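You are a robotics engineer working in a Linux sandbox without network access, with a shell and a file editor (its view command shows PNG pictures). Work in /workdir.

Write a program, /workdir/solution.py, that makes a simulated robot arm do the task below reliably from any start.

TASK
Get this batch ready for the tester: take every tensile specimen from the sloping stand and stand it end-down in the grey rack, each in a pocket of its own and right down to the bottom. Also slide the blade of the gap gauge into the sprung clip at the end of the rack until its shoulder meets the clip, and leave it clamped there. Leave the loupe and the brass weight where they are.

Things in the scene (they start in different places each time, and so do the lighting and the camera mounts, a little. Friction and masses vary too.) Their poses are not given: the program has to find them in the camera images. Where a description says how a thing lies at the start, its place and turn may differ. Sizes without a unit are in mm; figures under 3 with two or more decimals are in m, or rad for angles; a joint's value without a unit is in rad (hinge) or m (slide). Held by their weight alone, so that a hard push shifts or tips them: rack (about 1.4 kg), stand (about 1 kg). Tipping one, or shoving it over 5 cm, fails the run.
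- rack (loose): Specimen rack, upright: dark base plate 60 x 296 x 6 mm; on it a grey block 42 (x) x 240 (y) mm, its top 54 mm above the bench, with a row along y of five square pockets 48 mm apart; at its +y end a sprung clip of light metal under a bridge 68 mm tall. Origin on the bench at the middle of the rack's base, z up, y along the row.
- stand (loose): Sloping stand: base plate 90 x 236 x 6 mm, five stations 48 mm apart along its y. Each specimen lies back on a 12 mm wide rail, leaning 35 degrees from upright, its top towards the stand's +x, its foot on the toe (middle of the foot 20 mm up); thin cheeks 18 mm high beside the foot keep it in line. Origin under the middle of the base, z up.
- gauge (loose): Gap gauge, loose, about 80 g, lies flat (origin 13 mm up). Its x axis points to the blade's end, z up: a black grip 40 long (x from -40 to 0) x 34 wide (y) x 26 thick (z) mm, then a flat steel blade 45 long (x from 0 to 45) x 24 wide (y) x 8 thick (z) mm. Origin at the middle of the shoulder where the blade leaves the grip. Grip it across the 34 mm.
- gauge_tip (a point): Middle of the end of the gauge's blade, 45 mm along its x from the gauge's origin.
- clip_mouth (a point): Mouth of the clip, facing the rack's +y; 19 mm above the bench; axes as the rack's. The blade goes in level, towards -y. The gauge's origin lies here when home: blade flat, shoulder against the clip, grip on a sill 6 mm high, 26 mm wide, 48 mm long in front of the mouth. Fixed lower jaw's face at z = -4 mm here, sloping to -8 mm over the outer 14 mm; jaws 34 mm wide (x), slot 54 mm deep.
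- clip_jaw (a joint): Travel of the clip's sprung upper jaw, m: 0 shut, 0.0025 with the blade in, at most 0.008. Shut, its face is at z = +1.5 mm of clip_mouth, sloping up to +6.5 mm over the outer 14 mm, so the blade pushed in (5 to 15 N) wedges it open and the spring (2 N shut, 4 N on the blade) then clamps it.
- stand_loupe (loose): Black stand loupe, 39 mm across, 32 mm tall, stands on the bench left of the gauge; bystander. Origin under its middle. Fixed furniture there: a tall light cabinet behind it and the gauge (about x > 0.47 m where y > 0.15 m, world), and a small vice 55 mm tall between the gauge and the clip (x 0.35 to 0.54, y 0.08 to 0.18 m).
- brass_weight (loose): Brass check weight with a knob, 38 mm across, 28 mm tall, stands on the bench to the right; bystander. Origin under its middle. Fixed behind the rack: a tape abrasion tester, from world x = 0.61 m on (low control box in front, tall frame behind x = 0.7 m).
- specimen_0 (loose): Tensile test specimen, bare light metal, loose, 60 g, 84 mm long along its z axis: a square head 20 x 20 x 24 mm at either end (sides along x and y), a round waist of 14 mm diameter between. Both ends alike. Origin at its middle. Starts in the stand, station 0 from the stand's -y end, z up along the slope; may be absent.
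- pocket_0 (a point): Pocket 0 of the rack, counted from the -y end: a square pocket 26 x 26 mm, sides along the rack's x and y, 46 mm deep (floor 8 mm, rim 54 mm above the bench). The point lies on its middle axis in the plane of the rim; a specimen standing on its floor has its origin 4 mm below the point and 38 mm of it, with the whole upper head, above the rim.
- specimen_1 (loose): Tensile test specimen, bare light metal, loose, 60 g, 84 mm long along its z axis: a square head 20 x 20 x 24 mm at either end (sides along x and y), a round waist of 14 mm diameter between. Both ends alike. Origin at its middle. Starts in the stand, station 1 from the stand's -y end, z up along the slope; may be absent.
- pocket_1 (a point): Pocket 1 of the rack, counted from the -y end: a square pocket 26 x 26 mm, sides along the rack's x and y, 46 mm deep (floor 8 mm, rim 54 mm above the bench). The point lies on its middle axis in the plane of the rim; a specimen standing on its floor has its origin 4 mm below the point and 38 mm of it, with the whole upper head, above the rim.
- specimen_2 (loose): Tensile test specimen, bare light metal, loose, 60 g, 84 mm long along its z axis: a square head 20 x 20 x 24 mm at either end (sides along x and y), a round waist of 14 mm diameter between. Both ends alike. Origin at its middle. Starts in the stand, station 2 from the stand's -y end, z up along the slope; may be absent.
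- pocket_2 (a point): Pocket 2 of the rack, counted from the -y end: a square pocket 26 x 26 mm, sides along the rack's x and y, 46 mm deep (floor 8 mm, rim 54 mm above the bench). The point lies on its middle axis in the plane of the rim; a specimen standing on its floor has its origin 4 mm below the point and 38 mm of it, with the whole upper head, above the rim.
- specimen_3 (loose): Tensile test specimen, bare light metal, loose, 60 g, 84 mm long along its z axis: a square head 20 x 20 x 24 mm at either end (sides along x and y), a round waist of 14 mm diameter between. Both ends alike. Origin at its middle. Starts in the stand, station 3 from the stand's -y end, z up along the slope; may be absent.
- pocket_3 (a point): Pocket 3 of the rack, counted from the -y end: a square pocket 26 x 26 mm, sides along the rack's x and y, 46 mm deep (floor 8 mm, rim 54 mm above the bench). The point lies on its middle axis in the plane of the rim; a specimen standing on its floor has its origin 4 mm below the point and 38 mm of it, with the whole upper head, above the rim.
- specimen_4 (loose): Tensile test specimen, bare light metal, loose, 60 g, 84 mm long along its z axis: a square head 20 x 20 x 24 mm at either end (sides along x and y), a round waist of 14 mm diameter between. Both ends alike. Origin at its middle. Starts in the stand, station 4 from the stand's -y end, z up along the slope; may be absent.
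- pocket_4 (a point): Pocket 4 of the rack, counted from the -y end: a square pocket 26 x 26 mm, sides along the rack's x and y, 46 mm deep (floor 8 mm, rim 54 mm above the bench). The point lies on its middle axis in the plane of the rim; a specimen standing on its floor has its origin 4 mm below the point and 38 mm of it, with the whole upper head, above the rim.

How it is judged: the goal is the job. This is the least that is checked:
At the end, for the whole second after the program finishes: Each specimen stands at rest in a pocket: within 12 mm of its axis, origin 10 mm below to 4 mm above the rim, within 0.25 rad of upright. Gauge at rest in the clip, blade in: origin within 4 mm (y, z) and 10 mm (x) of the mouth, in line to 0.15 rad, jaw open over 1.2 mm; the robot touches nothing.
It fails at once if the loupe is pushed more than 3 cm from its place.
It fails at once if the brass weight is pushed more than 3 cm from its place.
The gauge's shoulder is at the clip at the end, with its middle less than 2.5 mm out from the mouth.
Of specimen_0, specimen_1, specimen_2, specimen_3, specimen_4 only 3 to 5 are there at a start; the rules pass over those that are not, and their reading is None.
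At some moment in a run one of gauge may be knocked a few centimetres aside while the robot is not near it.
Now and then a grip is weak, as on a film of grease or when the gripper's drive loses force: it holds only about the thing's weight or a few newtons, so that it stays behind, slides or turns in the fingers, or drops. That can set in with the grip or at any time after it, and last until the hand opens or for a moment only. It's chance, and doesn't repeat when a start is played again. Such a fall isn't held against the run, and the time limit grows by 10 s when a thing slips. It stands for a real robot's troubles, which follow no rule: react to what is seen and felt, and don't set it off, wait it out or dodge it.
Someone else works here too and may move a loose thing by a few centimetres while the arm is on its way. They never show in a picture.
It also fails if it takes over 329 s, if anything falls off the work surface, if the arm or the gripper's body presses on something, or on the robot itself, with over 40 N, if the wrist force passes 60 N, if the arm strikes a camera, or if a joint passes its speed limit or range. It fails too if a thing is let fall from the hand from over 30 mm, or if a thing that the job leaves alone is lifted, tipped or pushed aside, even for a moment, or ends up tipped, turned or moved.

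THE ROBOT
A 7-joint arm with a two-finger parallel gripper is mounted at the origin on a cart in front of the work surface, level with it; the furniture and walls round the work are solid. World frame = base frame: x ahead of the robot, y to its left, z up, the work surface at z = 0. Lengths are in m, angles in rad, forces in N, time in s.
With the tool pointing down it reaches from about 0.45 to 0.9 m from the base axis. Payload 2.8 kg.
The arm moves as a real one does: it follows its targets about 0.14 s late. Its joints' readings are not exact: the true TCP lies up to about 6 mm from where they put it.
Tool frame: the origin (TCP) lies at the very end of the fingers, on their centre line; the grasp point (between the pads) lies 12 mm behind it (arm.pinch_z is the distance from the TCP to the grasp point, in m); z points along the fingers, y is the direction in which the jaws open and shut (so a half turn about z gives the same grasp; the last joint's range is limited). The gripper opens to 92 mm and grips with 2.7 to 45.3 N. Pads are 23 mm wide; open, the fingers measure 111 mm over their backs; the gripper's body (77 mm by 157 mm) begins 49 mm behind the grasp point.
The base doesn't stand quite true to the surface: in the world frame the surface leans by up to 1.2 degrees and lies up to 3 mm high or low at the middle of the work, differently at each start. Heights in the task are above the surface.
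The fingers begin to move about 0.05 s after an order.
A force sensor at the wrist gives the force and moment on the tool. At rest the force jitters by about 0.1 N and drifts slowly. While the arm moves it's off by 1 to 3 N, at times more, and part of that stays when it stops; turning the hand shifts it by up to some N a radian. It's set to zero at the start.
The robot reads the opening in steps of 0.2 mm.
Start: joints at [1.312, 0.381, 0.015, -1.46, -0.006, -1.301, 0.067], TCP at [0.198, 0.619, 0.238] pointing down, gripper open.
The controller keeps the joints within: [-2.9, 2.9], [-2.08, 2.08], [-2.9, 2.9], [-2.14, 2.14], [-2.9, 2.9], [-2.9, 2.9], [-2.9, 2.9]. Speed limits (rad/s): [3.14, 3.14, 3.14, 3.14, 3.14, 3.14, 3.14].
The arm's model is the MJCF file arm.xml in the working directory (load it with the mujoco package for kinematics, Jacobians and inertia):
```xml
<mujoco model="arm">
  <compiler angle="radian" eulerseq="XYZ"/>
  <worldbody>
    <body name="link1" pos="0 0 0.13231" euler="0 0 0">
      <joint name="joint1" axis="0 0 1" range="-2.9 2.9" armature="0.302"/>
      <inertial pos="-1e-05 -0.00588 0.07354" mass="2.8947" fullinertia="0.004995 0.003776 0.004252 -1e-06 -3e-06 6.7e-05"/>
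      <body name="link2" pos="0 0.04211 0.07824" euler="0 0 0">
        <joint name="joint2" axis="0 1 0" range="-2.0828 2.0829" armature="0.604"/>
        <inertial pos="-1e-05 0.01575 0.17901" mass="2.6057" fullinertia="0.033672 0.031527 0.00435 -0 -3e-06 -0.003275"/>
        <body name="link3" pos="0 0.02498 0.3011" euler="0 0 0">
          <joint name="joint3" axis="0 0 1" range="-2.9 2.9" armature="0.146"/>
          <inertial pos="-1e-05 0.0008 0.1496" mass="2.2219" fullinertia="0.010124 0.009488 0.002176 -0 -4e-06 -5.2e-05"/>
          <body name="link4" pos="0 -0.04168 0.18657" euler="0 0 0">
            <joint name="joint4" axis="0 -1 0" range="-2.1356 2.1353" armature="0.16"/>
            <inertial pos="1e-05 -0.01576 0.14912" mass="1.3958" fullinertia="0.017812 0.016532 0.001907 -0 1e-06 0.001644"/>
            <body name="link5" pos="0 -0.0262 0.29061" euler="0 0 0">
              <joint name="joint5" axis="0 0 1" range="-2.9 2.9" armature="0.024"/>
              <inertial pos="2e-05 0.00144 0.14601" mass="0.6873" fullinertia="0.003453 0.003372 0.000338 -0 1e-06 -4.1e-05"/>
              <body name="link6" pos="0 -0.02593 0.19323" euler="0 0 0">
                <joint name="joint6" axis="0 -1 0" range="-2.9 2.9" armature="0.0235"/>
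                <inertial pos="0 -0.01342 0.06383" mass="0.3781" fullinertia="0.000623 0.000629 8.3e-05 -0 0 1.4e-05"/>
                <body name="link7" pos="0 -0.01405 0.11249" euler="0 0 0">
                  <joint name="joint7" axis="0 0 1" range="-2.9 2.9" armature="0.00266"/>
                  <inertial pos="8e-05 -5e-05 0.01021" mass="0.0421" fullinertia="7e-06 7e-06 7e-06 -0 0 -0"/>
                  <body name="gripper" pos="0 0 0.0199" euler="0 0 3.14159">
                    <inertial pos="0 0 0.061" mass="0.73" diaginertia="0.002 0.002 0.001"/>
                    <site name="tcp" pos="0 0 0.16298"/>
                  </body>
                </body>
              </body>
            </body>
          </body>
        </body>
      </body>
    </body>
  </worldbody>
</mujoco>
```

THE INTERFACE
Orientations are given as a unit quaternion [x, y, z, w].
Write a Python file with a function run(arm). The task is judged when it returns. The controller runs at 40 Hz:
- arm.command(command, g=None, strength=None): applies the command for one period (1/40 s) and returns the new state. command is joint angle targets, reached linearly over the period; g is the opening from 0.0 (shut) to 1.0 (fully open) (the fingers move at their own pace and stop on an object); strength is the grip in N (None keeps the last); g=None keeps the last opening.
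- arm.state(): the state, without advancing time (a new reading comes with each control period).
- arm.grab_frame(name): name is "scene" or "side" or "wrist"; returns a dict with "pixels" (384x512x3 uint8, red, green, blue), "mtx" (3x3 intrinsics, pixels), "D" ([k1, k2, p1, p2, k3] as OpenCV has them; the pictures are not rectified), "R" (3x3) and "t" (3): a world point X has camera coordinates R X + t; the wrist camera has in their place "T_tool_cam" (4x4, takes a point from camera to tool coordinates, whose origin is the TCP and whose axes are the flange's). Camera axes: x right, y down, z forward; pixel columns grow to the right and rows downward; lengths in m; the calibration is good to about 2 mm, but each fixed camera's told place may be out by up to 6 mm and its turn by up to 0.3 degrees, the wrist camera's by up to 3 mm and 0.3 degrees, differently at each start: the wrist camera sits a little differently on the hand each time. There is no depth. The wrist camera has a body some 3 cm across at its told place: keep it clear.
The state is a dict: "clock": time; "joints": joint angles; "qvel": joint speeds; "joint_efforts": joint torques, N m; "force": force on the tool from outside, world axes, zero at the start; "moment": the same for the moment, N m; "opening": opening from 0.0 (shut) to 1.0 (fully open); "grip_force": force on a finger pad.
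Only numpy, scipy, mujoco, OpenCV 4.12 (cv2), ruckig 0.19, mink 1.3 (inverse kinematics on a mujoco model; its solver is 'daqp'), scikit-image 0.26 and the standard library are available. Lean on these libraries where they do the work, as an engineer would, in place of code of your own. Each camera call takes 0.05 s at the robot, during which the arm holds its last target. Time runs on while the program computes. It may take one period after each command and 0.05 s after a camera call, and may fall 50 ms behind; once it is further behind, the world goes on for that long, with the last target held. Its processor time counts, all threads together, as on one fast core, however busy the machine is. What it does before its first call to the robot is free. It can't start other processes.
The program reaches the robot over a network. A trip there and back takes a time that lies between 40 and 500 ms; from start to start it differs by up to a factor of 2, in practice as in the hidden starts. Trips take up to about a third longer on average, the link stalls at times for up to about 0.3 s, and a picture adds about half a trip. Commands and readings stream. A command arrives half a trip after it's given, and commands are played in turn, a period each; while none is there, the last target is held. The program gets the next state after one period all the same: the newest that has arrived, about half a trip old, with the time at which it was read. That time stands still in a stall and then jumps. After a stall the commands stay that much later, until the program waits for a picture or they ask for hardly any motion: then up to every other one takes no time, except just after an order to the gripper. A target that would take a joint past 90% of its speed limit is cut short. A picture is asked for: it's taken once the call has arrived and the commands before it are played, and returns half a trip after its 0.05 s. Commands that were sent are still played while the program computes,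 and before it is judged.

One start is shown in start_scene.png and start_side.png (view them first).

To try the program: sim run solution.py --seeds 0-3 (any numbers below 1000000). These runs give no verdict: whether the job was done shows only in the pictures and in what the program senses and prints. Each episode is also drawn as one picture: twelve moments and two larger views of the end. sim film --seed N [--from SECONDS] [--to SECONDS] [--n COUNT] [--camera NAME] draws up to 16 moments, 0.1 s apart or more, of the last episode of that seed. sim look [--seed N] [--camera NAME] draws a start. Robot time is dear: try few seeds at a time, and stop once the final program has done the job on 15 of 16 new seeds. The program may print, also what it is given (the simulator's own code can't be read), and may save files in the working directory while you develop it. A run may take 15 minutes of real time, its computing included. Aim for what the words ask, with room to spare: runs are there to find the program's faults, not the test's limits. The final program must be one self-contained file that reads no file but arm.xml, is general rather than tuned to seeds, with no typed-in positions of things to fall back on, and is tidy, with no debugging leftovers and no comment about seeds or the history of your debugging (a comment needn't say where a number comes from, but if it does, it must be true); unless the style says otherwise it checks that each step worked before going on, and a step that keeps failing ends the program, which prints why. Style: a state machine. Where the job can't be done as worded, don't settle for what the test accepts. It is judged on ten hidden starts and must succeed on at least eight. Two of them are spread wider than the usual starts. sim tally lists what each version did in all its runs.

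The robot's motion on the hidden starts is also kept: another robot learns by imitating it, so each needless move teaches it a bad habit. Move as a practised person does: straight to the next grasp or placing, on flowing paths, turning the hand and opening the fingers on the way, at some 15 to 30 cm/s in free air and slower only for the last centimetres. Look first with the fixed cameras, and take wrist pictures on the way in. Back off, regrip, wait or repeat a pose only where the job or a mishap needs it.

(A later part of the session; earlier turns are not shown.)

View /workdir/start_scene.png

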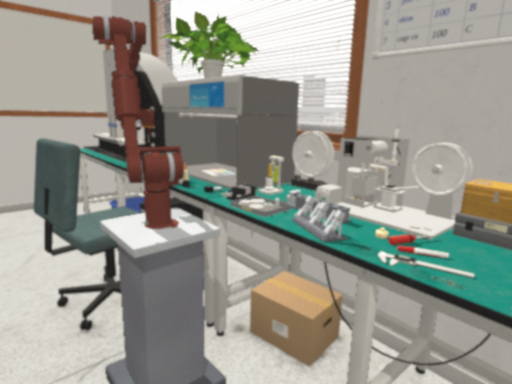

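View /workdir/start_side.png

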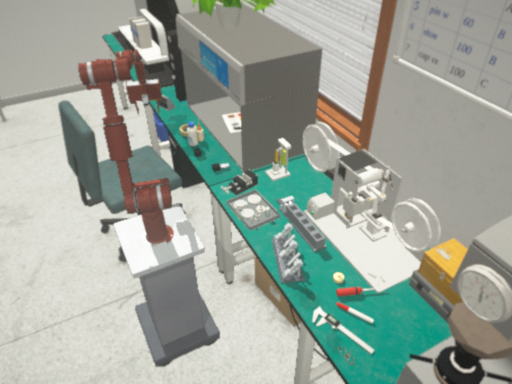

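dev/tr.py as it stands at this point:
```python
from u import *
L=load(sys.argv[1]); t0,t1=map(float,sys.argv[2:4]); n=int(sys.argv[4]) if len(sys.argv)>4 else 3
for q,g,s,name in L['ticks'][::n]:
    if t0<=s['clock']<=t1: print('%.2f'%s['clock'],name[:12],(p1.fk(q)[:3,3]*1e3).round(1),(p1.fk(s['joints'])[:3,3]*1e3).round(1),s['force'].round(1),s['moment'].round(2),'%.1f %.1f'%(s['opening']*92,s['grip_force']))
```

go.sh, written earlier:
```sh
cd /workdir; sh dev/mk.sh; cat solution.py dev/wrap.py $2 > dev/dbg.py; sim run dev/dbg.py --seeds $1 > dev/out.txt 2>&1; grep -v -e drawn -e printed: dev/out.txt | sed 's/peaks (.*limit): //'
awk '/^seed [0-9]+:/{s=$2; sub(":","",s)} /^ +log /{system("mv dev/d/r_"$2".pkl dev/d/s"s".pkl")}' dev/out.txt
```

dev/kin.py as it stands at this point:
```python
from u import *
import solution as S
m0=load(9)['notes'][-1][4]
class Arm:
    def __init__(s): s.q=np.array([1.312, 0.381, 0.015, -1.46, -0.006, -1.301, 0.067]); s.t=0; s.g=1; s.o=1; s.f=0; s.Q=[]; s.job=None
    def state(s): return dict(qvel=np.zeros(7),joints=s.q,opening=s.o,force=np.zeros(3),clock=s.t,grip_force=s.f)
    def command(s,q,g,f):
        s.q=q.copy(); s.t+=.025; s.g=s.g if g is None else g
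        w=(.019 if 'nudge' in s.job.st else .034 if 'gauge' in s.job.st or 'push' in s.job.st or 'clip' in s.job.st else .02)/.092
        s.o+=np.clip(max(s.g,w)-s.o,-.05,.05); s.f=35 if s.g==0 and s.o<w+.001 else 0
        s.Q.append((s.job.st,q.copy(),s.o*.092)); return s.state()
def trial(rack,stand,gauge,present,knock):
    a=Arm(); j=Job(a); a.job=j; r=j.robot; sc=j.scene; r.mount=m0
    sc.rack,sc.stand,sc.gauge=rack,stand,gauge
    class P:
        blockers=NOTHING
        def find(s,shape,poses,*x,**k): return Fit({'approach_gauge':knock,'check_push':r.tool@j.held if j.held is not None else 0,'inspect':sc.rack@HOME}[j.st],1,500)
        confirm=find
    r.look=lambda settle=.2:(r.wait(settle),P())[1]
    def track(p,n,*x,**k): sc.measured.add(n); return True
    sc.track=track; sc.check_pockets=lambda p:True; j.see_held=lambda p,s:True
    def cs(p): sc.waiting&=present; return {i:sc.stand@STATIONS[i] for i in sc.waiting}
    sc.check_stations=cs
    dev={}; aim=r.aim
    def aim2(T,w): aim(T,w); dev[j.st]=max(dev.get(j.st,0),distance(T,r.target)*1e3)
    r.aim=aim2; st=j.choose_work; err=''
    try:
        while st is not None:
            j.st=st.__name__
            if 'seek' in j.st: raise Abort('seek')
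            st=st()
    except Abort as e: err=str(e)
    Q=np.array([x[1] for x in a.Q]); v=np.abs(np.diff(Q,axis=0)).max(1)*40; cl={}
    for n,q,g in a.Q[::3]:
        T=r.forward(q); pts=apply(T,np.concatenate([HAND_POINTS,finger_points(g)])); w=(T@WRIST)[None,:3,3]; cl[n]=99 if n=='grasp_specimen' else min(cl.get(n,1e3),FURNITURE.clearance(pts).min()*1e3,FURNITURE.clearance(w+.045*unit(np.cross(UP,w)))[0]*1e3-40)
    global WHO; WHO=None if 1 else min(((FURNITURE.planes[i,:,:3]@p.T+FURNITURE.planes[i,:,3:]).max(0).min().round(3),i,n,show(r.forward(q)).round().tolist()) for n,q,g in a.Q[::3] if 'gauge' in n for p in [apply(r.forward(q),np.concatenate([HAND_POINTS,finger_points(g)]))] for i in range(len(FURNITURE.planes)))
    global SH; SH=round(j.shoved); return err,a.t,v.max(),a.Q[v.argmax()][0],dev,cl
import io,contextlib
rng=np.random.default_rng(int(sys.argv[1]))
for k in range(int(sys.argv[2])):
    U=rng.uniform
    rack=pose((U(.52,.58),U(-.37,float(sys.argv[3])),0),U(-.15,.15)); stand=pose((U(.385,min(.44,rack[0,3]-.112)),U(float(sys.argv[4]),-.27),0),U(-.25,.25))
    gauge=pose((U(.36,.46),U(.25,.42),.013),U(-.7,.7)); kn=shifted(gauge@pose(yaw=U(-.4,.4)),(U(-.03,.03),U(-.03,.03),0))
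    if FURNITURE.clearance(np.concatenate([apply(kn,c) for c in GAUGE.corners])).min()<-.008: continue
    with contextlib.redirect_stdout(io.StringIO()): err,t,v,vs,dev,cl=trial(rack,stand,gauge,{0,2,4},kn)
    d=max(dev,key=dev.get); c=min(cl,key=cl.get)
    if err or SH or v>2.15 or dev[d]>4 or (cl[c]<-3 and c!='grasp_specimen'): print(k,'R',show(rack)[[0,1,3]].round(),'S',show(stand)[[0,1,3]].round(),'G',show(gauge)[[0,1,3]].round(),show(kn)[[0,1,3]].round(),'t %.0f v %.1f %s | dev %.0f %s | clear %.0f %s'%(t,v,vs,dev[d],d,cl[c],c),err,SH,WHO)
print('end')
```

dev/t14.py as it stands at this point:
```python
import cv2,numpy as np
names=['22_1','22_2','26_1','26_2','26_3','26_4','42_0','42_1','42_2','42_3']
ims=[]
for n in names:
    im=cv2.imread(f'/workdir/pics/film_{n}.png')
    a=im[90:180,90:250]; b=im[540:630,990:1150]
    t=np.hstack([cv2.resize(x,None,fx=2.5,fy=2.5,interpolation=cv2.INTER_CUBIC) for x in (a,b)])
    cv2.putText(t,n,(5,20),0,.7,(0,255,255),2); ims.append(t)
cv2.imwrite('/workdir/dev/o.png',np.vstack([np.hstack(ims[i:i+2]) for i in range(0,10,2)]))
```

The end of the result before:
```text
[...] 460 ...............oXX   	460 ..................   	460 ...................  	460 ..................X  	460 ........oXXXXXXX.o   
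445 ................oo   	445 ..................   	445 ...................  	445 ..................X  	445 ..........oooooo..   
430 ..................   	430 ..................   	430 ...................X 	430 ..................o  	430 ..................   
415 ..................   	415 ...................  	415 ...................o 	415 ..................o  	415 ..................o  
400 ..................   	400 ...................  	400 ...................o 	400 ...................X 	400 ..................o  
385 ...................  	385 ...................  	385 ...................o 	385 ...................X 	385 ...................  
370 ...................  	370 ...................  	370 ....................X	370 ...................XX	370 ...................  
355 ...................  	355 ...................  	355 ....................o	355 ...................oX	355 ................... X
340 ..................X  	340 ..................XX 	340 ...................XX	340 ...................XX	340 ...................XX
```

```bash
cd /workdir && sed -i 's/U(.25,.42),.013)/U(.225,float(sys.argv[5])),.013)/; s/(U(-.03,.03),U(-.03,.03),0))/(U(-.035,.035),U(-.055,.055),0))/; s/    if FURNITURE.clearance(np.concatenate(\[apply(kn/    if kn[0,3]<.345 or FURNITURE.clearance(np.concatenate([apply(kn/; s/if err or SH or v>2.15 or dev\[d\]>4/if err or dev[d]>4/' dev/kin.py
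python dev/kin.py 11 45 -.125 -.46 .42 > /tmp/k1.txt 2>&1 &
for s in 2 3 4; do python dev/kin.py 1$s 45 -.125 -.46 .26 > /tmp/k$s.txt 2>&1 & done; wait; cut -c1-230 /tmp/k[1-4].txt; awk 'length>120' solution.py
```

```text
8 R [ 567. -143.   -6.] S [ 419. -433.   -2.] G [439. 399.  21.] [429. 362.  -1.] t 38 v 1.3 inspect | dev 0 lift_gauge | clear -8 lift_gauge  0 None
28 R [ 565. -135.   -2.] S [ 421. -376.   -8.] G [449. 370.  36.] [478. 330.  50.] t 30 v 1.1 lift_specimen | dev 0 approach_stand | clear 11 approach_stand seek 18 None
38 R [ 548. -148.   -4.] S [ 427. -273.   11.] G [456. 256. -27.] [447. 214. -39.] t 21 v 1.1 approach_stand | dev 0 approach_stand | clear 2 approach_stand seek 0 None
41 R [ 564. -135.   -5.] S [ 436. -414.    1.] G [428. 380. -20.] [396. 357. -21.] t 37 v 1.3 inspect | dev 0 lift_gauge | clear -10 approach_gauge  0 None
42 R [ 579. -148.    1.] S [ 428. -289.   -5.] G [458. 312. -27.] [465. 334. -26.] t 35 v 1.4 inspect | dev 0 lift_gauge | clear -5 approach_gauge  0 None
end
24 R [ 573. -151.    7.] S [ 418. -413.  -13.] G [418. 243. -40.] [451. 271. -56.] t 27 v 1.1 approach_gauge | dev 0 lift_specimen | clear 9 insert_specimen seek 0 None
end
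13 R [ 576. -347.    2.] S [ 421. -360.  -14.] G [429. 240.  35.] [439. 198.  57.] t 36 v 1.5 approach_gauge | dev 0 approach_gauge | clear -6 grasp_gauge  0 None
21 R [ 566. -348.   -8.] S [ 437. -368.   -3.] G [375. 243.  13.] [368. 202.  31.] t 36 v 1.7 approach_gauge | dev 0 lift_gauge | clear -5 enter_clip  0 None
27 R [ 577. -134.   -7.] S [ 437. -406.    9.] G [446. 231. -13.] [466. 253.   8.] t 23 v 0.8 lift_specimen | dev 0 approach_stand | clear 1 lift_specimen seek 0 None
end
1 R [ 559. -190.   -2.] S [ 413. -417.    4.] G [457. 235.  -3.] [461. 227.  15.] t 37 v 1.8 grasp_gauge | dev 0 grasp_gauge | clear -4 lift_gauge  0 None
9 R [ 544. -323.   -1.] S [ 412. -441.   13.] G [410. 228.  15.] [376. 248.  35.] t 36 v 1.9 lift_gauge | dev 0 lift_gauge | clear -3 inspect  0 None
10 R [ 570. -261.   -7.] S [ 427. -397.   -6.] G [437. 225. -20.] [413. 178.  -2.] t 35 v 1.8 lift_gauge | dev 0 lift_gauge | clear -4 grasp_gauge  0 None
19 R [ 531. -125.   -0.] S [ 387. -412.   10.] G [434. 245. -20.] [456. 202.  -9.] t 41 v 1.6 inspect | dev 0 lift_gauge | clear -8 lift_gauge  30 None
38 R [ 558. -136.   -6.] S [ 423. -434.   -7.] G [446. 233. -27.] [446. 268. -50.] t 24 v 0.9 lift_specimen | dev 0 approach_stand | clear 6 approach_stand seek 0 None
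end
```

```bash
cd /workdir && sh dev/go.sh 407,408 2>&1 | sed 's/peaks (.*limit): //' | tail -20; python dev/tr.py 407 42 70 8 | cut -c1-150
```

```text
seed 407: ran (59.43 s, 2.53 s of it while the program computed)
  {'wrist_N': 19.1, 'joint_speed': 0.49}; upsets: ['gauge knocked at 25.9 s']
    7.6 s: the grip went slack
      push: shoved 2.2 gauge [0.2, -2.5, 0.8, -0.1, -0.0, -0.2] F [-0.2  2.1 -5.9]
    Done: 5 specimens in the rack and the gauge home (gap seen: -1.2 mm).
    log 1799225054.949
seed 408: ran (44.8 s, 1.97 s of it while the program computed)
  {'wrist_N': 6.27, 'joint_speed': 0.45}; upsets: ['rack was moved 26 mm at 4.0 s', 'gauge knocked at 42.6 s']
    39.0 s: the gauge is not home yet
      push: shoved 4.8 gauge [-1.9, -0.7, 0.6, -0.2, -0.0, -0.3] F [-0.6 -0.6 -4.1]
      push: shoved 6.0 gauge [0.3, 1.4, 1.1, 0.4, -0.0, -0.1] F [ 0.3  1.4 -5.4]
    Done: 3 specimens in the rack and the gauge home (gap seen: -0.9 mm).
    log 1799225039.372
2 run
42.00 insert_speci [ 547.  -425.6   76.3] [ 546.8 -425.4   91.3] [-3.7  3.1  0. ] [0.01 0.02 0.08] 20.0 18.0
42.20 insert_speci [ 547.  -425.7   75.7] [ 546.7 -425.5   79. ] [-3.5  3.1 -0.4] [0.03 0.03 0.09] 20.0 18.0
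42.41 insert_speci [ 547.  -425.7   75.7] [ 547.1 -425.6   76. ] [-3.3  3.3  0.1] [0.03 0.03 0.09] 25.5 0.0
42.61 approach_gau [ 547.  -425.7   80.8] [ 547.2 -425.7   76. ] [-3.5  3.4  0.2] [0.02 0.02 0.09] 32.9 0.0
42.80 approach_gau [ 546.4 -423.2  109. ] [ 547.1 -425.7   76. ] [-3.5  3.4  0. ] [0.01 0.01 0.09] 33.0 0.0
43.01 approach_gau [ 539.1 -393.5  127.7] [ 544.4 -424.    90.9] [-2.8  3.1  1. ] [0.02 0.02 0.09] 33.0 0.0
43.18 approach_gau [ 526.4 -342.   131.1] [ 545.3 -416.3  119.3] [-1.4  2.4  1.6] [-0.06 -0.04  0.09] 41.8 0.0
43.41 approach_gau [ 513.5 -289.6  133.7] [ 534.5 -367.3  131.3] [-3.7  3.8  1.4] [0.01 0.02 0.08] 44.9 0.0
43.60 approach_gau [ 500.6 -237.3  136.4] [ 522.6 -317.   134.4] [-3.   2.5  1. ] [0.01 0.03 0.07] 44.9 0.0
43.81 approach_gau [ 487.6 -184.9  139. ] [ 509.3 -262.3  137.3] [-3.5  4.   0.5] [0.01 0.02 0.08] 44.9 0.0
44.00 approach_gau [ 474.7 -132.6  141.7] [ 496.9 -211.9  139.9] [-3.9  1.8  0.1] [0.01 0.03 0.08] 44.9 0.0
44.19 approach_gau [461.8 -80.2 144.3] [ 484.5 -161.6  142.5] [-4.1  3.8 -1.4] [0.02 0.01 0.08] 44.9 0.0
44.41 approach_gau [448.9 -27.8 147. ] [ 470.6 -104.7  145.4] [-4.2  4.2 -1.1] [0.01 0.01 0.07] 44.9 0.0
44.61 approach_gau [436.   24.5 149.7] [458.  -52.2 148.1] [-1.8  2.6 -0.1] [0.   0.02 0.08] 44.9 0.0
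44.81 approach_gau [423.1  76.9 152.3] [445.    0.3 150.8] [-3.   2.3  0. ] [0.01 0.02 0.07] 44.9 0.0
45.01 approach_gau [408.6 128.  150.8] [432.   52.9 153.4] [-2.6  2.6 -1.4] [0.01 0.01 0.07] 44.9 0.0
45.21 approach_gau [388.3 174.3 134.9] [418.5 105.1 155. ] [-2.7  2.2  0. ] [ 0.02 -0.01  0.07] 44.9 0.0
45.41 approach_gau [367.9 216.2 115.8] [400.8 154.  146.8] [-2.   2.5 -0.5] [0.   0.01 0.08] 44.9 0.0
45.59 approach_gau [359.7 233.  108.2] [380.7 195.6 129.2] [-3.4  2.3 -1. ] [0.01 0.01 0.07] 44.9 0.0
45.80 approach_gau [359.4 233.4 108. ] [361.3 228.7 112.6] [-3.5  2.8 -0.2] [0.03 0.05 0.07] 44.9 0.0
46.44 grasp_gauge [359.4 233.2 107.7] [360.  232.6 108.1] [-3.4  2.6  0.1] [0.01 0.01 0.07] 44.9 0.0
46.64 grasp_gauge [359.1 226.5  99.6] [359.6 233.1 107.9] [-3.1  2.4  0.1] [0.03 0.01 0.06] 44.9 0.0
46.84 grasp_gauge [358.3 211.   81.1] [359.5 230.9 104.4] [-3.8  2.7 -0.1] [0.01 0.01 0.07] 44.9 0.0
47.04 grasp_gauge [357.4 195.8  61.2] [359.1 220.6  90.1] [-2.8  2.8  0.1] [ 0.01 -0.01  0.08] 44.9 0.0
47.24 grasp_gauge [356.2 189.8  38.9] [358.8 203.7  70.4] [-2.9  5.2  0.7] [ 0.02 -0.    0.08] 44.9 0.0
47.44 grasp_gauge [355.1 189.8  19. ] [357.2 192.7  48.8] [-2.8  4.2  0.3] [-0.01 -0.02  0.08] 44.9 0.0
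47.64 grasp_gauge [354.5 189.9   8.5] [355.9 190.9  26.9] [-2.9  4.9  0.1] [ 0.01 -0.03  0.09] 44.9 0.0
47.83 grasp_gauge [354.3 189.9   5.4] [355.3 190.7  12.8] [-3.6  4.   0.9] [ 0.02 -0.02  0.09] 44.9 0.0
48.04 grasp_gauge [354.3 189.9   5.4] [355.  190.7   6.4] [-3.7  4.3  0.2] [ 0.01 -0.03  0.1 ] 44.9 0.0
48.23 grasp_gauge [354.3 189.9   5.4] [355.  190.6   5.7] [-4.   4.4  0.5] [ 0.03 -0.01  0.09] 34.0 35.0
48.44 lift_gauge [354.3 189.9   6.2] [355.  190.6   5.7] [-4.   4.4  0.7] [ 0.04 -0.    0.09] 34.0 35.0
48.64 lift_gauge [354.3 189.9  24. ] [355.  190.6   5.7] [-3.4  5.   1.8] [ 0.11 -0.07  0.11] 34.0 35.0
48.83 lift_gauge [354.4 189.9  70.3] [353.8 188.7  12.7] [-3.2  4.5 -2. ] [ 0.01 -0.03  0.09] 34.0 35.0
49.04 lift_gauge [360.8 183.  113.6] [352.3 189.1  47.3] [-4.4  4.5  0.8] [ 0.03 -0.02  0.1 ] 34.0 35.0
49.24 lift_gauge [380.9 161.4 134.1] [354.  187.5  93.8] [-3.6  4.4 -0.5] [ 0.04 -0.01  0.09] 34.0 35.0
49.44 lift_gauge [403.6 135.4 148.1] [368.3 171.7 122.9] [-2.4  6.5 -1.5] [ 0.03 -0.01  0.1 ] 34.0 35.0
49.64 lift_gauge [427.6  96.9 145.5] [390.4 147.6 139.6] [-3.4  6.  -0.4] [0.03 0.01 0.1 ] 34.0 35.0
49.84 lift_gauge [452.2  50.8 132.8] [413.8 115.4 145.7] [-3.5  6.  -0.8] [0.05 0.03 0.11] 34.0 35.0
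50.04 lift_gauge [476.8   4.5 119.8] [438.6  71.5 137.1] [-3.   9.3 -1.1] [0.02 0.01 0.11] 34.0 35.0
50.24 lift_gauge [501.5 -41.8 106.8] [463.2  25.6 124.3] [-0.8  6.4  1.5] [0.02 0.02 0.11] 34.0 35.0
50.44 lift_gauge [521.8 -80.   96.1] [487.8 -20.5 111.4] [-2.1  9.5 -1.7] [0.01 0.02 0.09] 34.0 35.0
50.64 lift_gauge [526.7 -89.1  93.6] [510.5 -66.2  99.2] [ 0.5  8.  -0.1] [-0.06 -0.01  0.09] 34.0 35.0
50.83 aim_gauge [526.7 -89.2  93.6] [521.5 -88.7  93.3] [-0.8  6.8 -1.2] [-0.06 -0.02  0.08] 34.0 35.0
51.65 enter_clip [527.5 -88.8  92.3] [526.6 -89.6  93.5] [-0.6  8.1 -0.5] [0.   0.01 0.08] 34.0 35.0
51.85 enter_clip [536.9 -84.1  78.2] [526.9 -89.9  93.2] [-0.8  8.  -0.3] [-0.01  0.02  0.08] 34.0 35.0
52.06 enter_clip [548.8 -78.3  56.4] [532.1 -86.4  85.2] [-0.8  8.2 -0.1] [-0.03  0.03  0.07] 34.0 35.0
52.26 enter_clip [551.1 -77.9  39.3] [544.8 -80.4  65.3] [-0.9  8.3 -0.8] [-0.04 -0.01  0.07] 34.0 35.0
52.45 enter_clip [551.2 -79.2  25. ] [550.4 -78.3  46.9] [-1.   8.2 -0.4] [-0.07  0.02  0.07] 34.0 35.0
52.66 enter_clip [551.2 -83.6  20.3] [553.1 -78.8  31.8] [-0.3  7.9  0.3] [-0.07 -0.01  0.09] 34.0 35.0
52.86 enter_clip [551.2 -88.6  20.3] [551.8 -81.5  22. ] [-1.1  8.1 -0.6] [-0.06  0.01  0.08] 34.0 35.0
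53.06 enter_clip [551.2 -89.8  20.3] [550.7 -86.6  20. ] [-0.3  8.1  0.5] [-0.08  0.02  0.07] 34.0 35.0
53.26 push_home [551.2 -89.8  20.1] [550.  -89.3  19.6] [-0.7  7.9 -0.3] [-0.09  0.01  0.08] 34.0 35.0
53.46 push_home [551.2 -90.1  18.3] [550.6 -90.   20. ] [-1.   8.3 -0.4] [-0.06  0.    0.08] 34.0 35.0
53.66 push_home [551.2 -90.3  16.9] [552.1 -91.3  18.5] [-0.6  8.5 -0.9] [-0.06  0.01  0.07] 34.0 35.0
53.84 push_home [551.2 -95.4  17. ] [552.  -90.5  16.3] [-0.1  8.2 -0.4] [-0.02  0.01  0.08] 34.0 35.0
54.06 push_home [ 550.9 -133.6   17.5] [551.6 -89.3  16.1] [ 0.   9.6 -1.7] [ 0.23 -0.01  0.09] 34.0 35.0
54.24 check_push [ 550.9 -134.3   17.5] [ 547.6 -114.8   16.3] [-0.1  9.6 -5.1] [ 0.39 -0.05  0.09] 34.0 35.0
54.83 check_push [ 550.9 -134.3   17.5] [ 550.3 -133.7   17.3] [-1.   9.9 -7.1] [0.63 0.06 0.03] 34.0 35.0
55.03 inspect [ 550.9 -134.3   17.6] [ 552.4 -135.3   18.6] [-1.1  7.9  1.3] [0.01 0.02 0.07] 39.2 0.0
55.23 inspect [ 550.9 -134.3   24.9] [ 554.6 -138.2   19.3] [-0.4  8.3  0.1] [0.01 0.01 0.08] 44.9 0.0
55.44 inspect [ 550.9 -134.3   57.6] [ 552.9 -137.9   20.6] [-0.8  8.8 -0.1] [-0.01 -0.    0.08] 44.9 0.0
55.64 inspect [ 550.9 -134.4   97.4] [ 551.  -136.3   40.6] [ 0.1  8.4 -1. ] [-0.    0.02  0.09] 44.9 0.0
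55.85 inspect [ 550.3 -141.9  127.7] [ 551.8 -135.7   80.6] [-0.3  6.7  0.8] [-0.    0.02  0.08] 44.9 0.0
56.05 inspect [ 548.4 -163.6  140. ] [ 552.3 -136.6  116.9] [-1.2  8.   1.5] [-0.    0.01  0.08] 44.9 0.0
56.24 inspect [ 546.4 -187.4  149.4] [ 551.3 -150.3  135.5] [-0.9  8.1  1.2] [0.01 0.01 0.09] 44.9 0.0
56.42 inspect [ 544.4 -211.3  158.9] [ 549.3 -171.6  144.8] [-0.5  7.2  1.8] [0.01 0.01 0.08] 44.9 0.0
56.65 inspect [ 542.3 -235.1  168.4] [ 546.6 -199.8  155.6] [-3.6  6.1 -0.5] [0.01 0.02 0.11] 44.9 0.0
56.84 inspect [ 540.3 -258.9  177.8] [ 544.5 -223.3  165.8] [-2.9  5.6 -0.8] [0.01 0.   0.1 ] 44.9 0.0
57.04 inspect [ 538.4 -281.2  186.6] [ 542.5 -247.1  176.3] [-4.2  6.1 -0.7] [0.01 0.03 0.1 ] 44.9 0.0
57.24 inspect [ 537.6 -290.1  190.2] [ 540.5 -270.7  185.8] [-3.   4.9 -0.2] [0.01 0.03 0.09] 44.9 0.0
57.45 inspect [ 537.6 -290.3  190.3] [ 539.  -287.   192.3] [-2.8  3.9 -0.4] [-0.01  0.04  0.09] 44.9 0.0
```

```bash
cd /workdir && md5sum solution.py; sim run solution.py --seeds 500-503 2>&1 | sed 's/peaks (.*limit): //'
```

```text
69b693873e4544744dccc8e8772db456  solution.py
seed 500: ran (51.43 s, 2.26 s of it while the program computed)
  {'wrist_N': 7.1, 'joint_speed': 0.44}; upsets: ['rack was moved 22 mm at 4.5 s']
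  printed:
    Done: 4 specimens in the rack and the gauge home (gap seen: -1.2 mm).
seed 501: ran (51.76 s, 2.26 s of it while the program computed)
  {'wrist_N': 6.78, 'joint_speed': 0.52}; upsets: ['gauge knocked at 31.7 s']
  printed:
    Done: 4 specimens in the rack and the gauge home (gap seen: -1.4 mm).
seed 502: ran (43.72 s, 2.02 s of it while the program computed)
  {'wrist_N': 6.48, 'joint_speed': 0.48}; upsets: ['rack was moved 20 mm at 4.4 s']
  printed:
    Done: 3 specimens in the rack and the gauge home (gap seen: -1.9 mm).
seed 503: ran (50.0 s, 2.11 s of it while the program computed)
  {'wrist_N': 7.54, 'joint_speed': 0.45}; upsets: ['gauge knocked at 7.4 s']
  printed:
    Done: 4 specimens in the rack and the gauge home (gap seen: -1.0 mm).
seed 500 drawn, picture: /workdir/pics/film_103_500.png
seed 501 drawn, picture: /workdir/pics/film_103_501.png
seed 502 drawn, picture: /workdir/pics/film_103_502.png
seed 503 drawn, picture: /workdir/pics/film_103_503.png
4 run
```

```bash
cd /workdir && sim run solution.py --seeds 504-507 2>&1 | sed 's/peaks (.*limit): //'
```

```text
seed 504: ran (49.33 s, 2.12 s of it while the program computed)
  {'wrist_N': 7.5, 'joint_speed': 0.46}; upsets: ['gauge knocked at 31.7 s']
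  printed:
    Done: 4 specimens in the rack and the gauge home (gap seen: -0.9 mm).
seed 505: ran (63.99 s, 2.54 s of it while the program computed)
  {'wrist_N': 7.24, 'joint_speed': 0.46}; upsets: ['gauge knocked at 17.5 s']
  printed:
    32.1 s: the grip went slack
    51.9 s: the grip went slack
    Done: 5 specimens in the rack and the gauge home (gap seen: -1.3 mm).
seed 506: ran (49.78 s, 2.08 s of it while the program computed)
  {'wrist_N': 7.81, 'joint_speed': 0.46}; upsets: ['rack was moved 34 mm at 3.7 s', 'gauge knocked at 12.3 s']
  printed:
    Done: 4 specimens in the rack and the gauge home (gap seen: -1.7 mm).
seed 507: ran (42.28 s, 1.78 s of it while the program computed)
  {'wrist_N': 6.07, 'joint_speed': 0.46}; upsets: ['gauge knocked at 40.1 s']
  printed:
    Done: 3 specimens in the rack and the gauge home (gap seen: -1.7 mm).
seed 504 drawn, picture: /workdir/pics/film_107_504.png
seed 505 drawn, picture: /workdir/pics/film_107_505.png
seed 506 drawn, picture: /workdir/pics/film_107_506.png
seed 507 drawn, picture: /workdir/pics/film_107_507.png
4 run
```

```bash
cd /workdir && sim run solution.py --seeds 508-511 2>&1 | sed 's/peaks (.*limit): //'
```

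```text
seed 508: ran (49.29 s, 1.95 s of it while the program computed)
  {'wrist_N': 7.21, 'joint_speed': 0.46}; upsets: ['rack was moved 34 mm at 4.0 s']
  printed:
    Done: 4 specimens in the rack and the gauge home (gap seen: -1.4 mm).
seed 509: ran (58.09 s, 2.2 s of it while the program computed)
  {'wrist_N': 6.56, 'joint_speed': 0.46}; upsets: ['gauge knocked at 18.3 s']
  printed:
    Done: 5 specimens in the rack and the gauge home (gap seen: -1.5 mm).
seed 510: ran (48.73 s, 2.08 s of it while the program computed)
  {'wrist_N': 6.83, 'joint_speed': 0.46}; upsets: ['gauge knocked at 32.6 s']
  printed:
    Done: 4 specimens in the rack and the gauge home (gap seen: -1.4 mm).
seed 511: ran (52.44 s, 2.05 s of it while the program computed)
  {'wrist_N': 6.95, 'joint_speed': 0.46}
  printed:
    7.7 s: the grip went slack
    23.7 s: the grip went slack
    Done: 4 specimens in the rack and the gauge home (gap seen: -1.0 mm).
seed 508 drawn, picture: /workdir/pics/film_111_508.png
seed 509 drawn, picture: /workdir/pics/film_111_509.png
seed 510 drawn, picture: /workdir/pics/film_111_510.png
seed 511 drawn, picture: /workdir/pics/film_111_511.png
4 run
```

```bash
cd /workdir && sim run solution.py --seeds 512-515 2>&1 | sed 's/peaks (.*limit): //'; sim tally | tail -4; python - <<'E'
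import cv2,glob,numpy as np
ims=[]
for s in range(500,516):
    im=cv2.imread(sorted(glob.glob(f'/workdir/pics/film_*_{s}.png'))[-1])[675:1030,:600].copy()
    im=(255*(im/255)**.75).astype('u1'); cv2.putText(im,str(s),(520,30),0,.9,(0,255,255),2); ims.append(cv2.resize(im,(500,296),interpolation=cv2.INTER_AREA))
cv2.imwrite('/workdir/dev/o.png',np.vstack([np.hstack(ims[i:i+4]) for i in range(0,16,4)]))
ims=[]
for s in range(500,516):
    im=cv2.imread(sorted(glob.glob(f'/workdir/pics/film_*_{s}.png'))[-1])[810:1080,790:1080].copy()
    im=cv2.resize(im,None,fx=1.6,fy=1.6,interpolation=cv2.INTER_CUBIC); cv2.putText(im,str(s),(10,420),0,.9,(0,255,255),2); ims.append(im)
cv2.imwrite('/workdir/dev/o2.png',np.vstack([np.hstack(ims[i:i+4]) for i in range(0,16,4)]))
E
```

View /workdir/dev/o.png

View /workdir/dev/o2.png

```text
seed 512: ran (50.56 s, 2.47 s of it while the program computed)
  {'wrist_N': 6.41, 'joint_speed': 0.46}
  printed:
    Done: 4 specimens in the rack and the gauge home (gap seen: -1.6 mm).
seed 513: ran (43.78 s, 1.8 s of it while the program computed)
  {'wrist_N': 8.05, 'joint_speed': 0.45}; upsets: ['rack was moved 31 mm at 4.2 s']
  printed:
    Done: 3 specimens in the rack and the gauge home (gap seen: -1.2 mm).
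seed 514: ran (58.4 s, 2.48 s of it while the program computed)
  {'wrist_N': 6.88, 'joint_speed': 0.46}
  printed:
    46.8 s: the grip went slack
    Done: 5 specimens in the rack and the gauge home (gap seen: -1.5 mm).
seed 515: ran (49.88 s, 2.12 s of it while the program computed)
  {'wrist_N': 7.62, 'joint_speed': 0.51}; upsets: ['gauge knocked at 30.5 s']
  printed:
    Done: 4 specimens in the rack and the gauge home (gap seen: -0.6 mm).
seed 512 drawn, picture: /workdir/pics/film_115_512.png
seed 513 drawn, picture: /workdir/pics/film_115_513.png
seed 514 drawn, picture: /workdir/pics/film_115_514.png
seed 515 drawn, picture: /workdir/pics/film_115_515.png
4 run
version 27, solution.py: 12 runs, on seeds 300,400-410; peak wrist force 32 N, highest fall 1 mm, largest shift of a thing to be left alone 0 mm
version 28, dev/dbg.py: 4 runs, on seeds 404,407-408,410; peak wrist force 7 N, highest fall 0 mm, largest shift of a thing to be left alone 0 mm
version 29, dev/dbg.py: 2 runs, on seeds 407-408; peak wrist force 19 N, highest fall 1 mm, largest shift of a thing to be left alone 0 mm
version 30, solution.py as it stands: 16 runs, on seeds 500-515; peak wrist force 8 N, highest fall 1 mm, largest shift of a thing to be left alone 0 mm
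```

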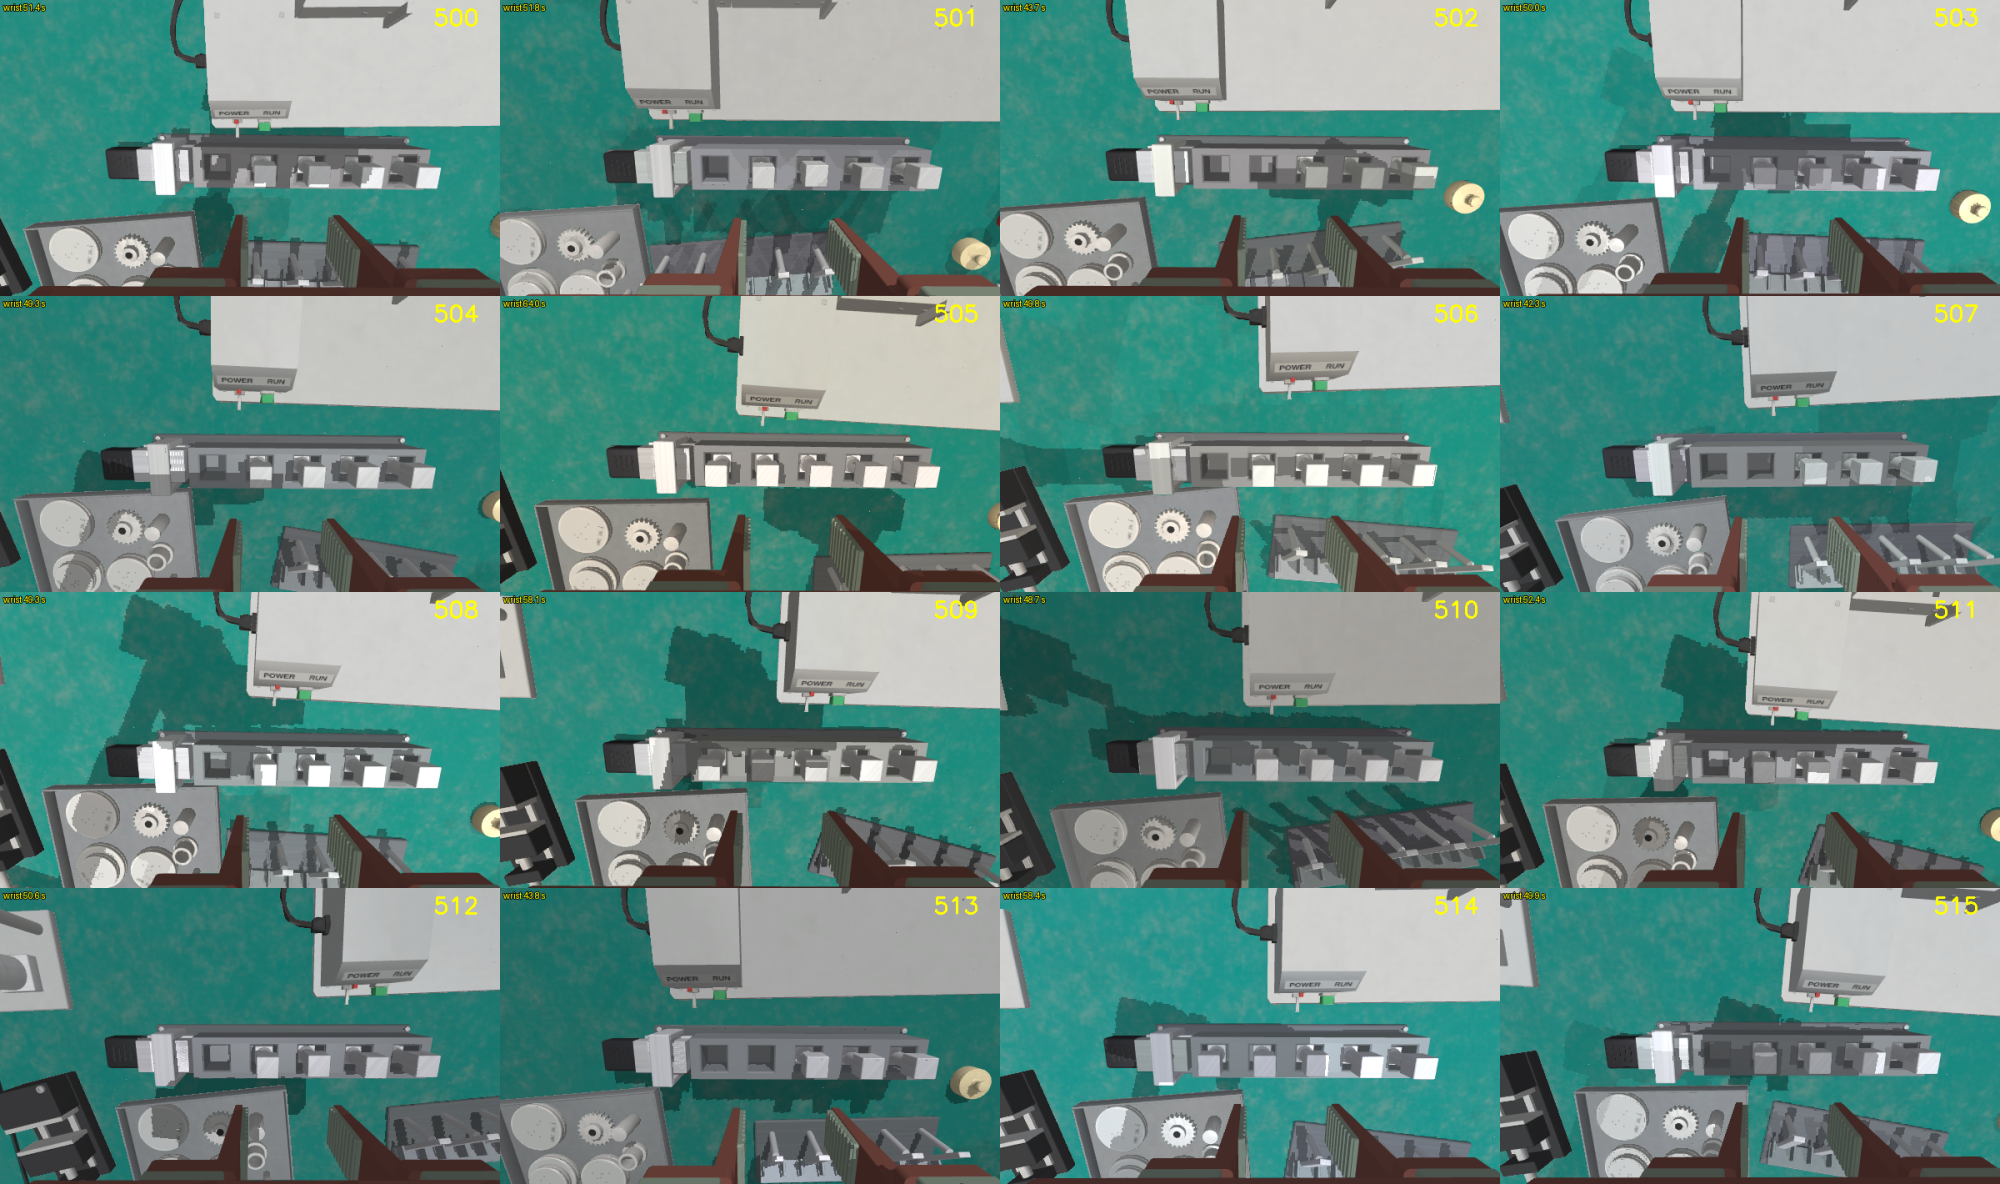

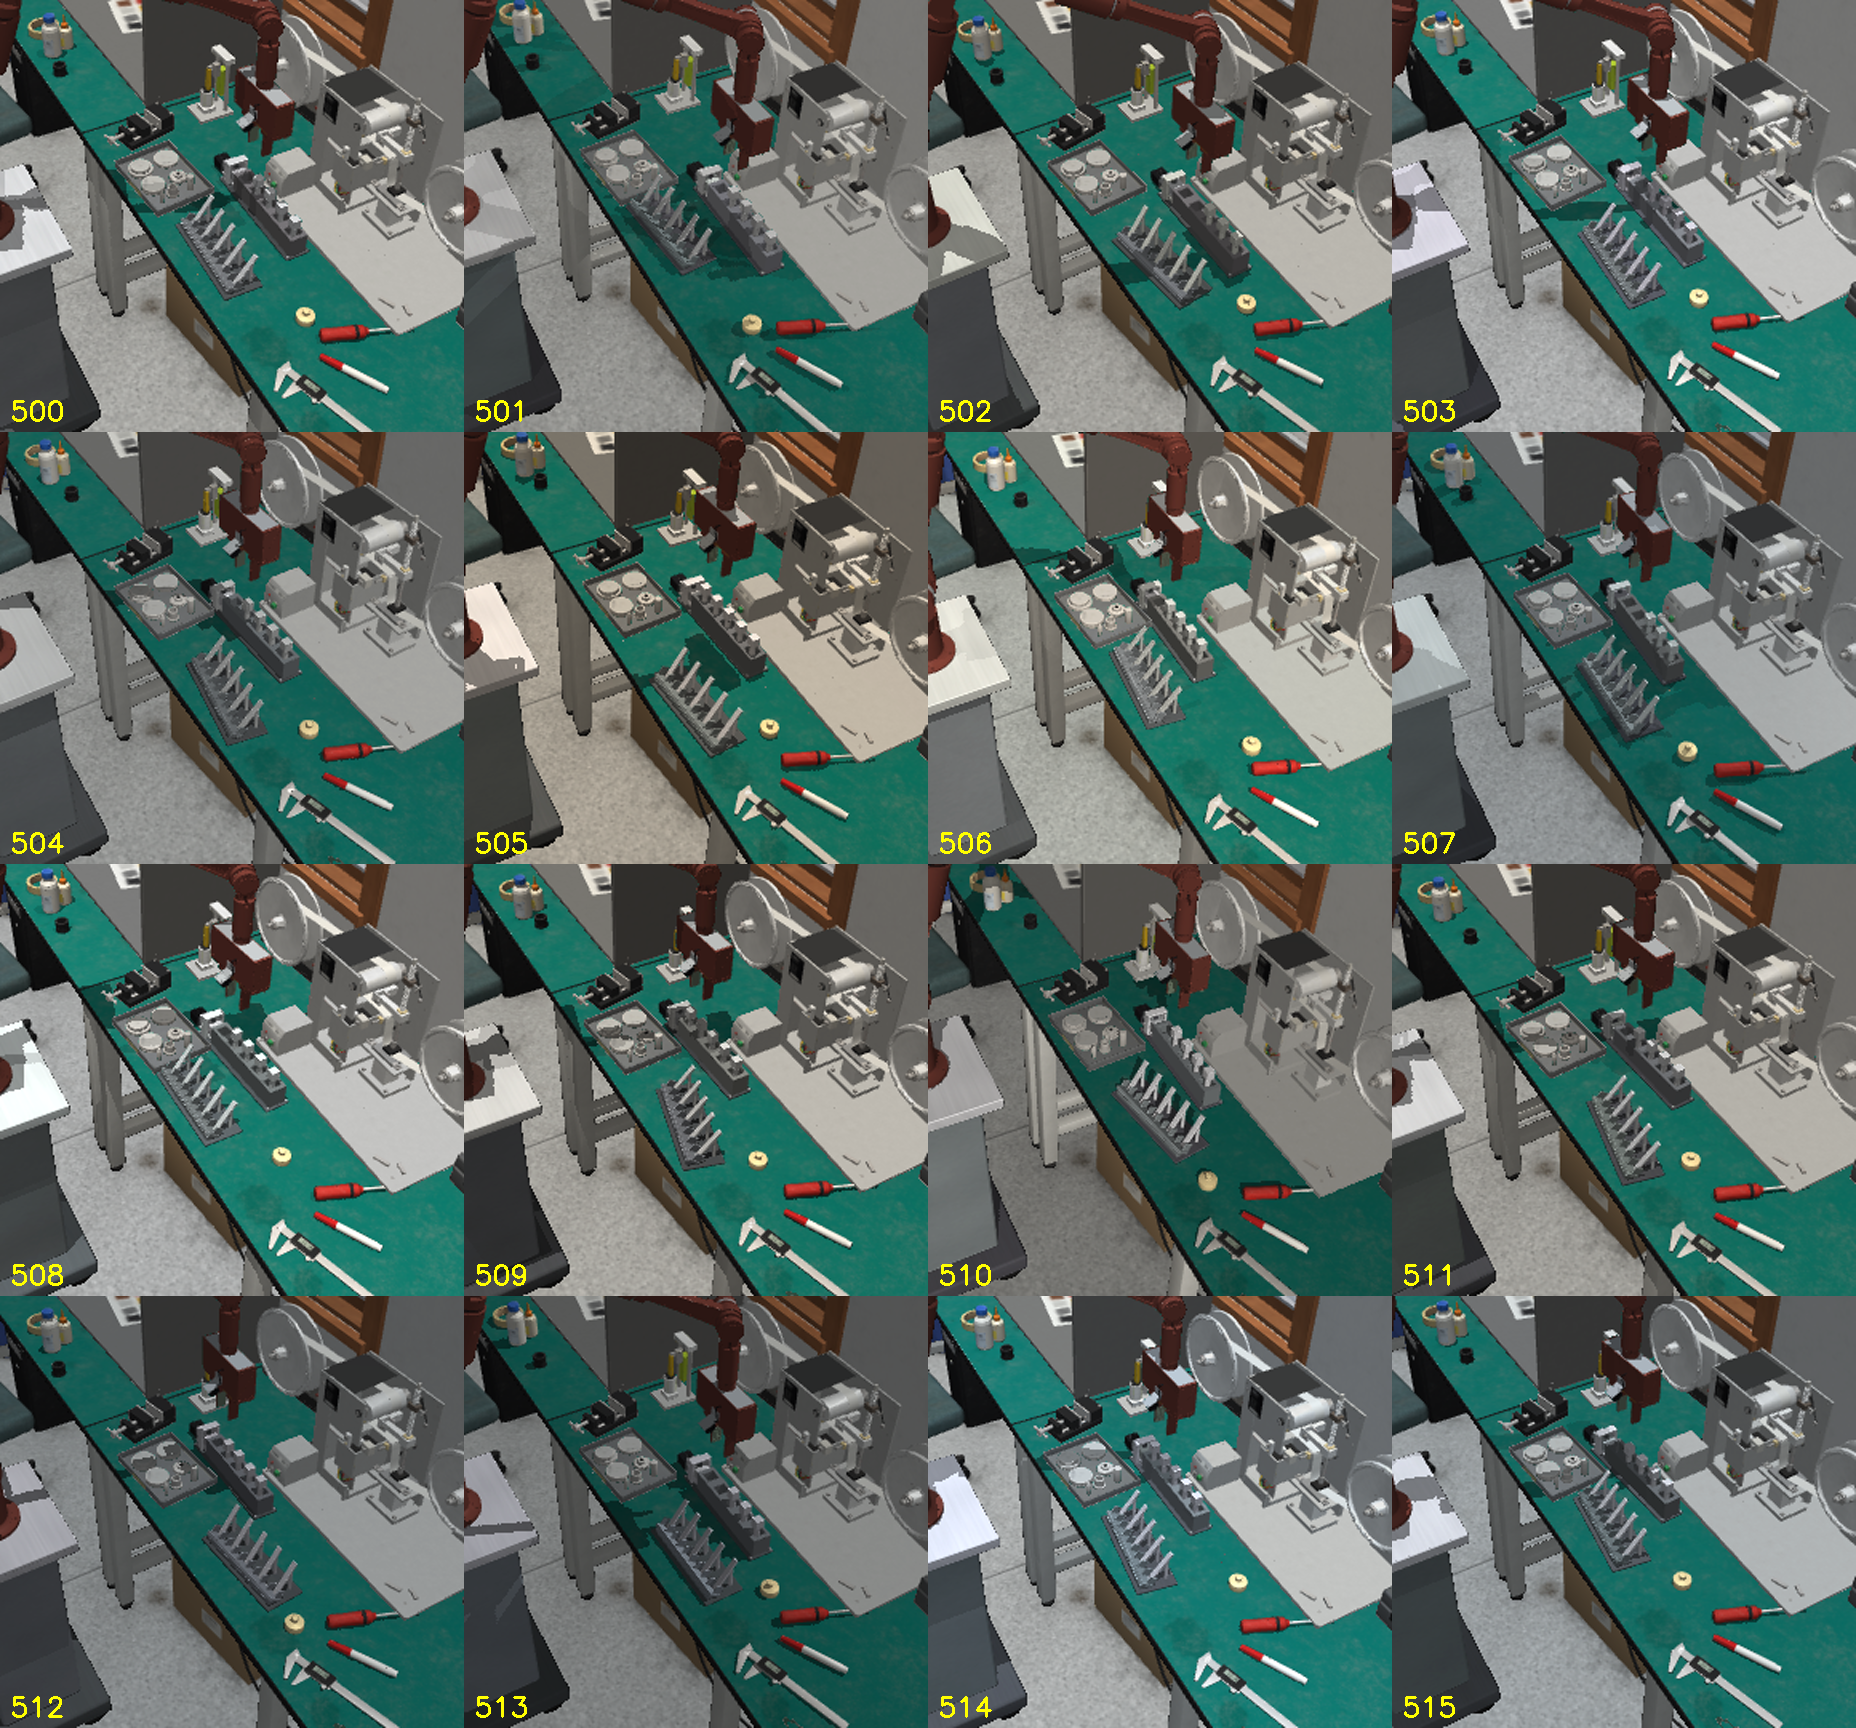

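```bash
cd /workdir && md5sum solution.py; wc -l solution.py; grep -niE 'seed|debug|todo|pickle|open\(' solution.py; awk 'length>120' solution.py; python - <<'E'
import ast,re
s=open('/workdir/solution.py').read(); t=ast.parse(s)
names={n.name for n in ast.walk(t) if isinstance(n,(ast.FunctionDef,ast.ClassDef))}|{n.id for n in ast.walk(t) if isinstance(n,ast.Name)}|{n.attr for n in ast.walk(t) if isinstance(n,ast.Attribute) and isinstance(n.ctx,ast.Store)}
print([n for n in names if len(re.findall(r'\b'+n+r'\b',s))<2])
E
```

```text
69b693873e4544744dccc8e8772db456  solution.py
1512 solution.py
['__add__', 'Exception', 'map']
```

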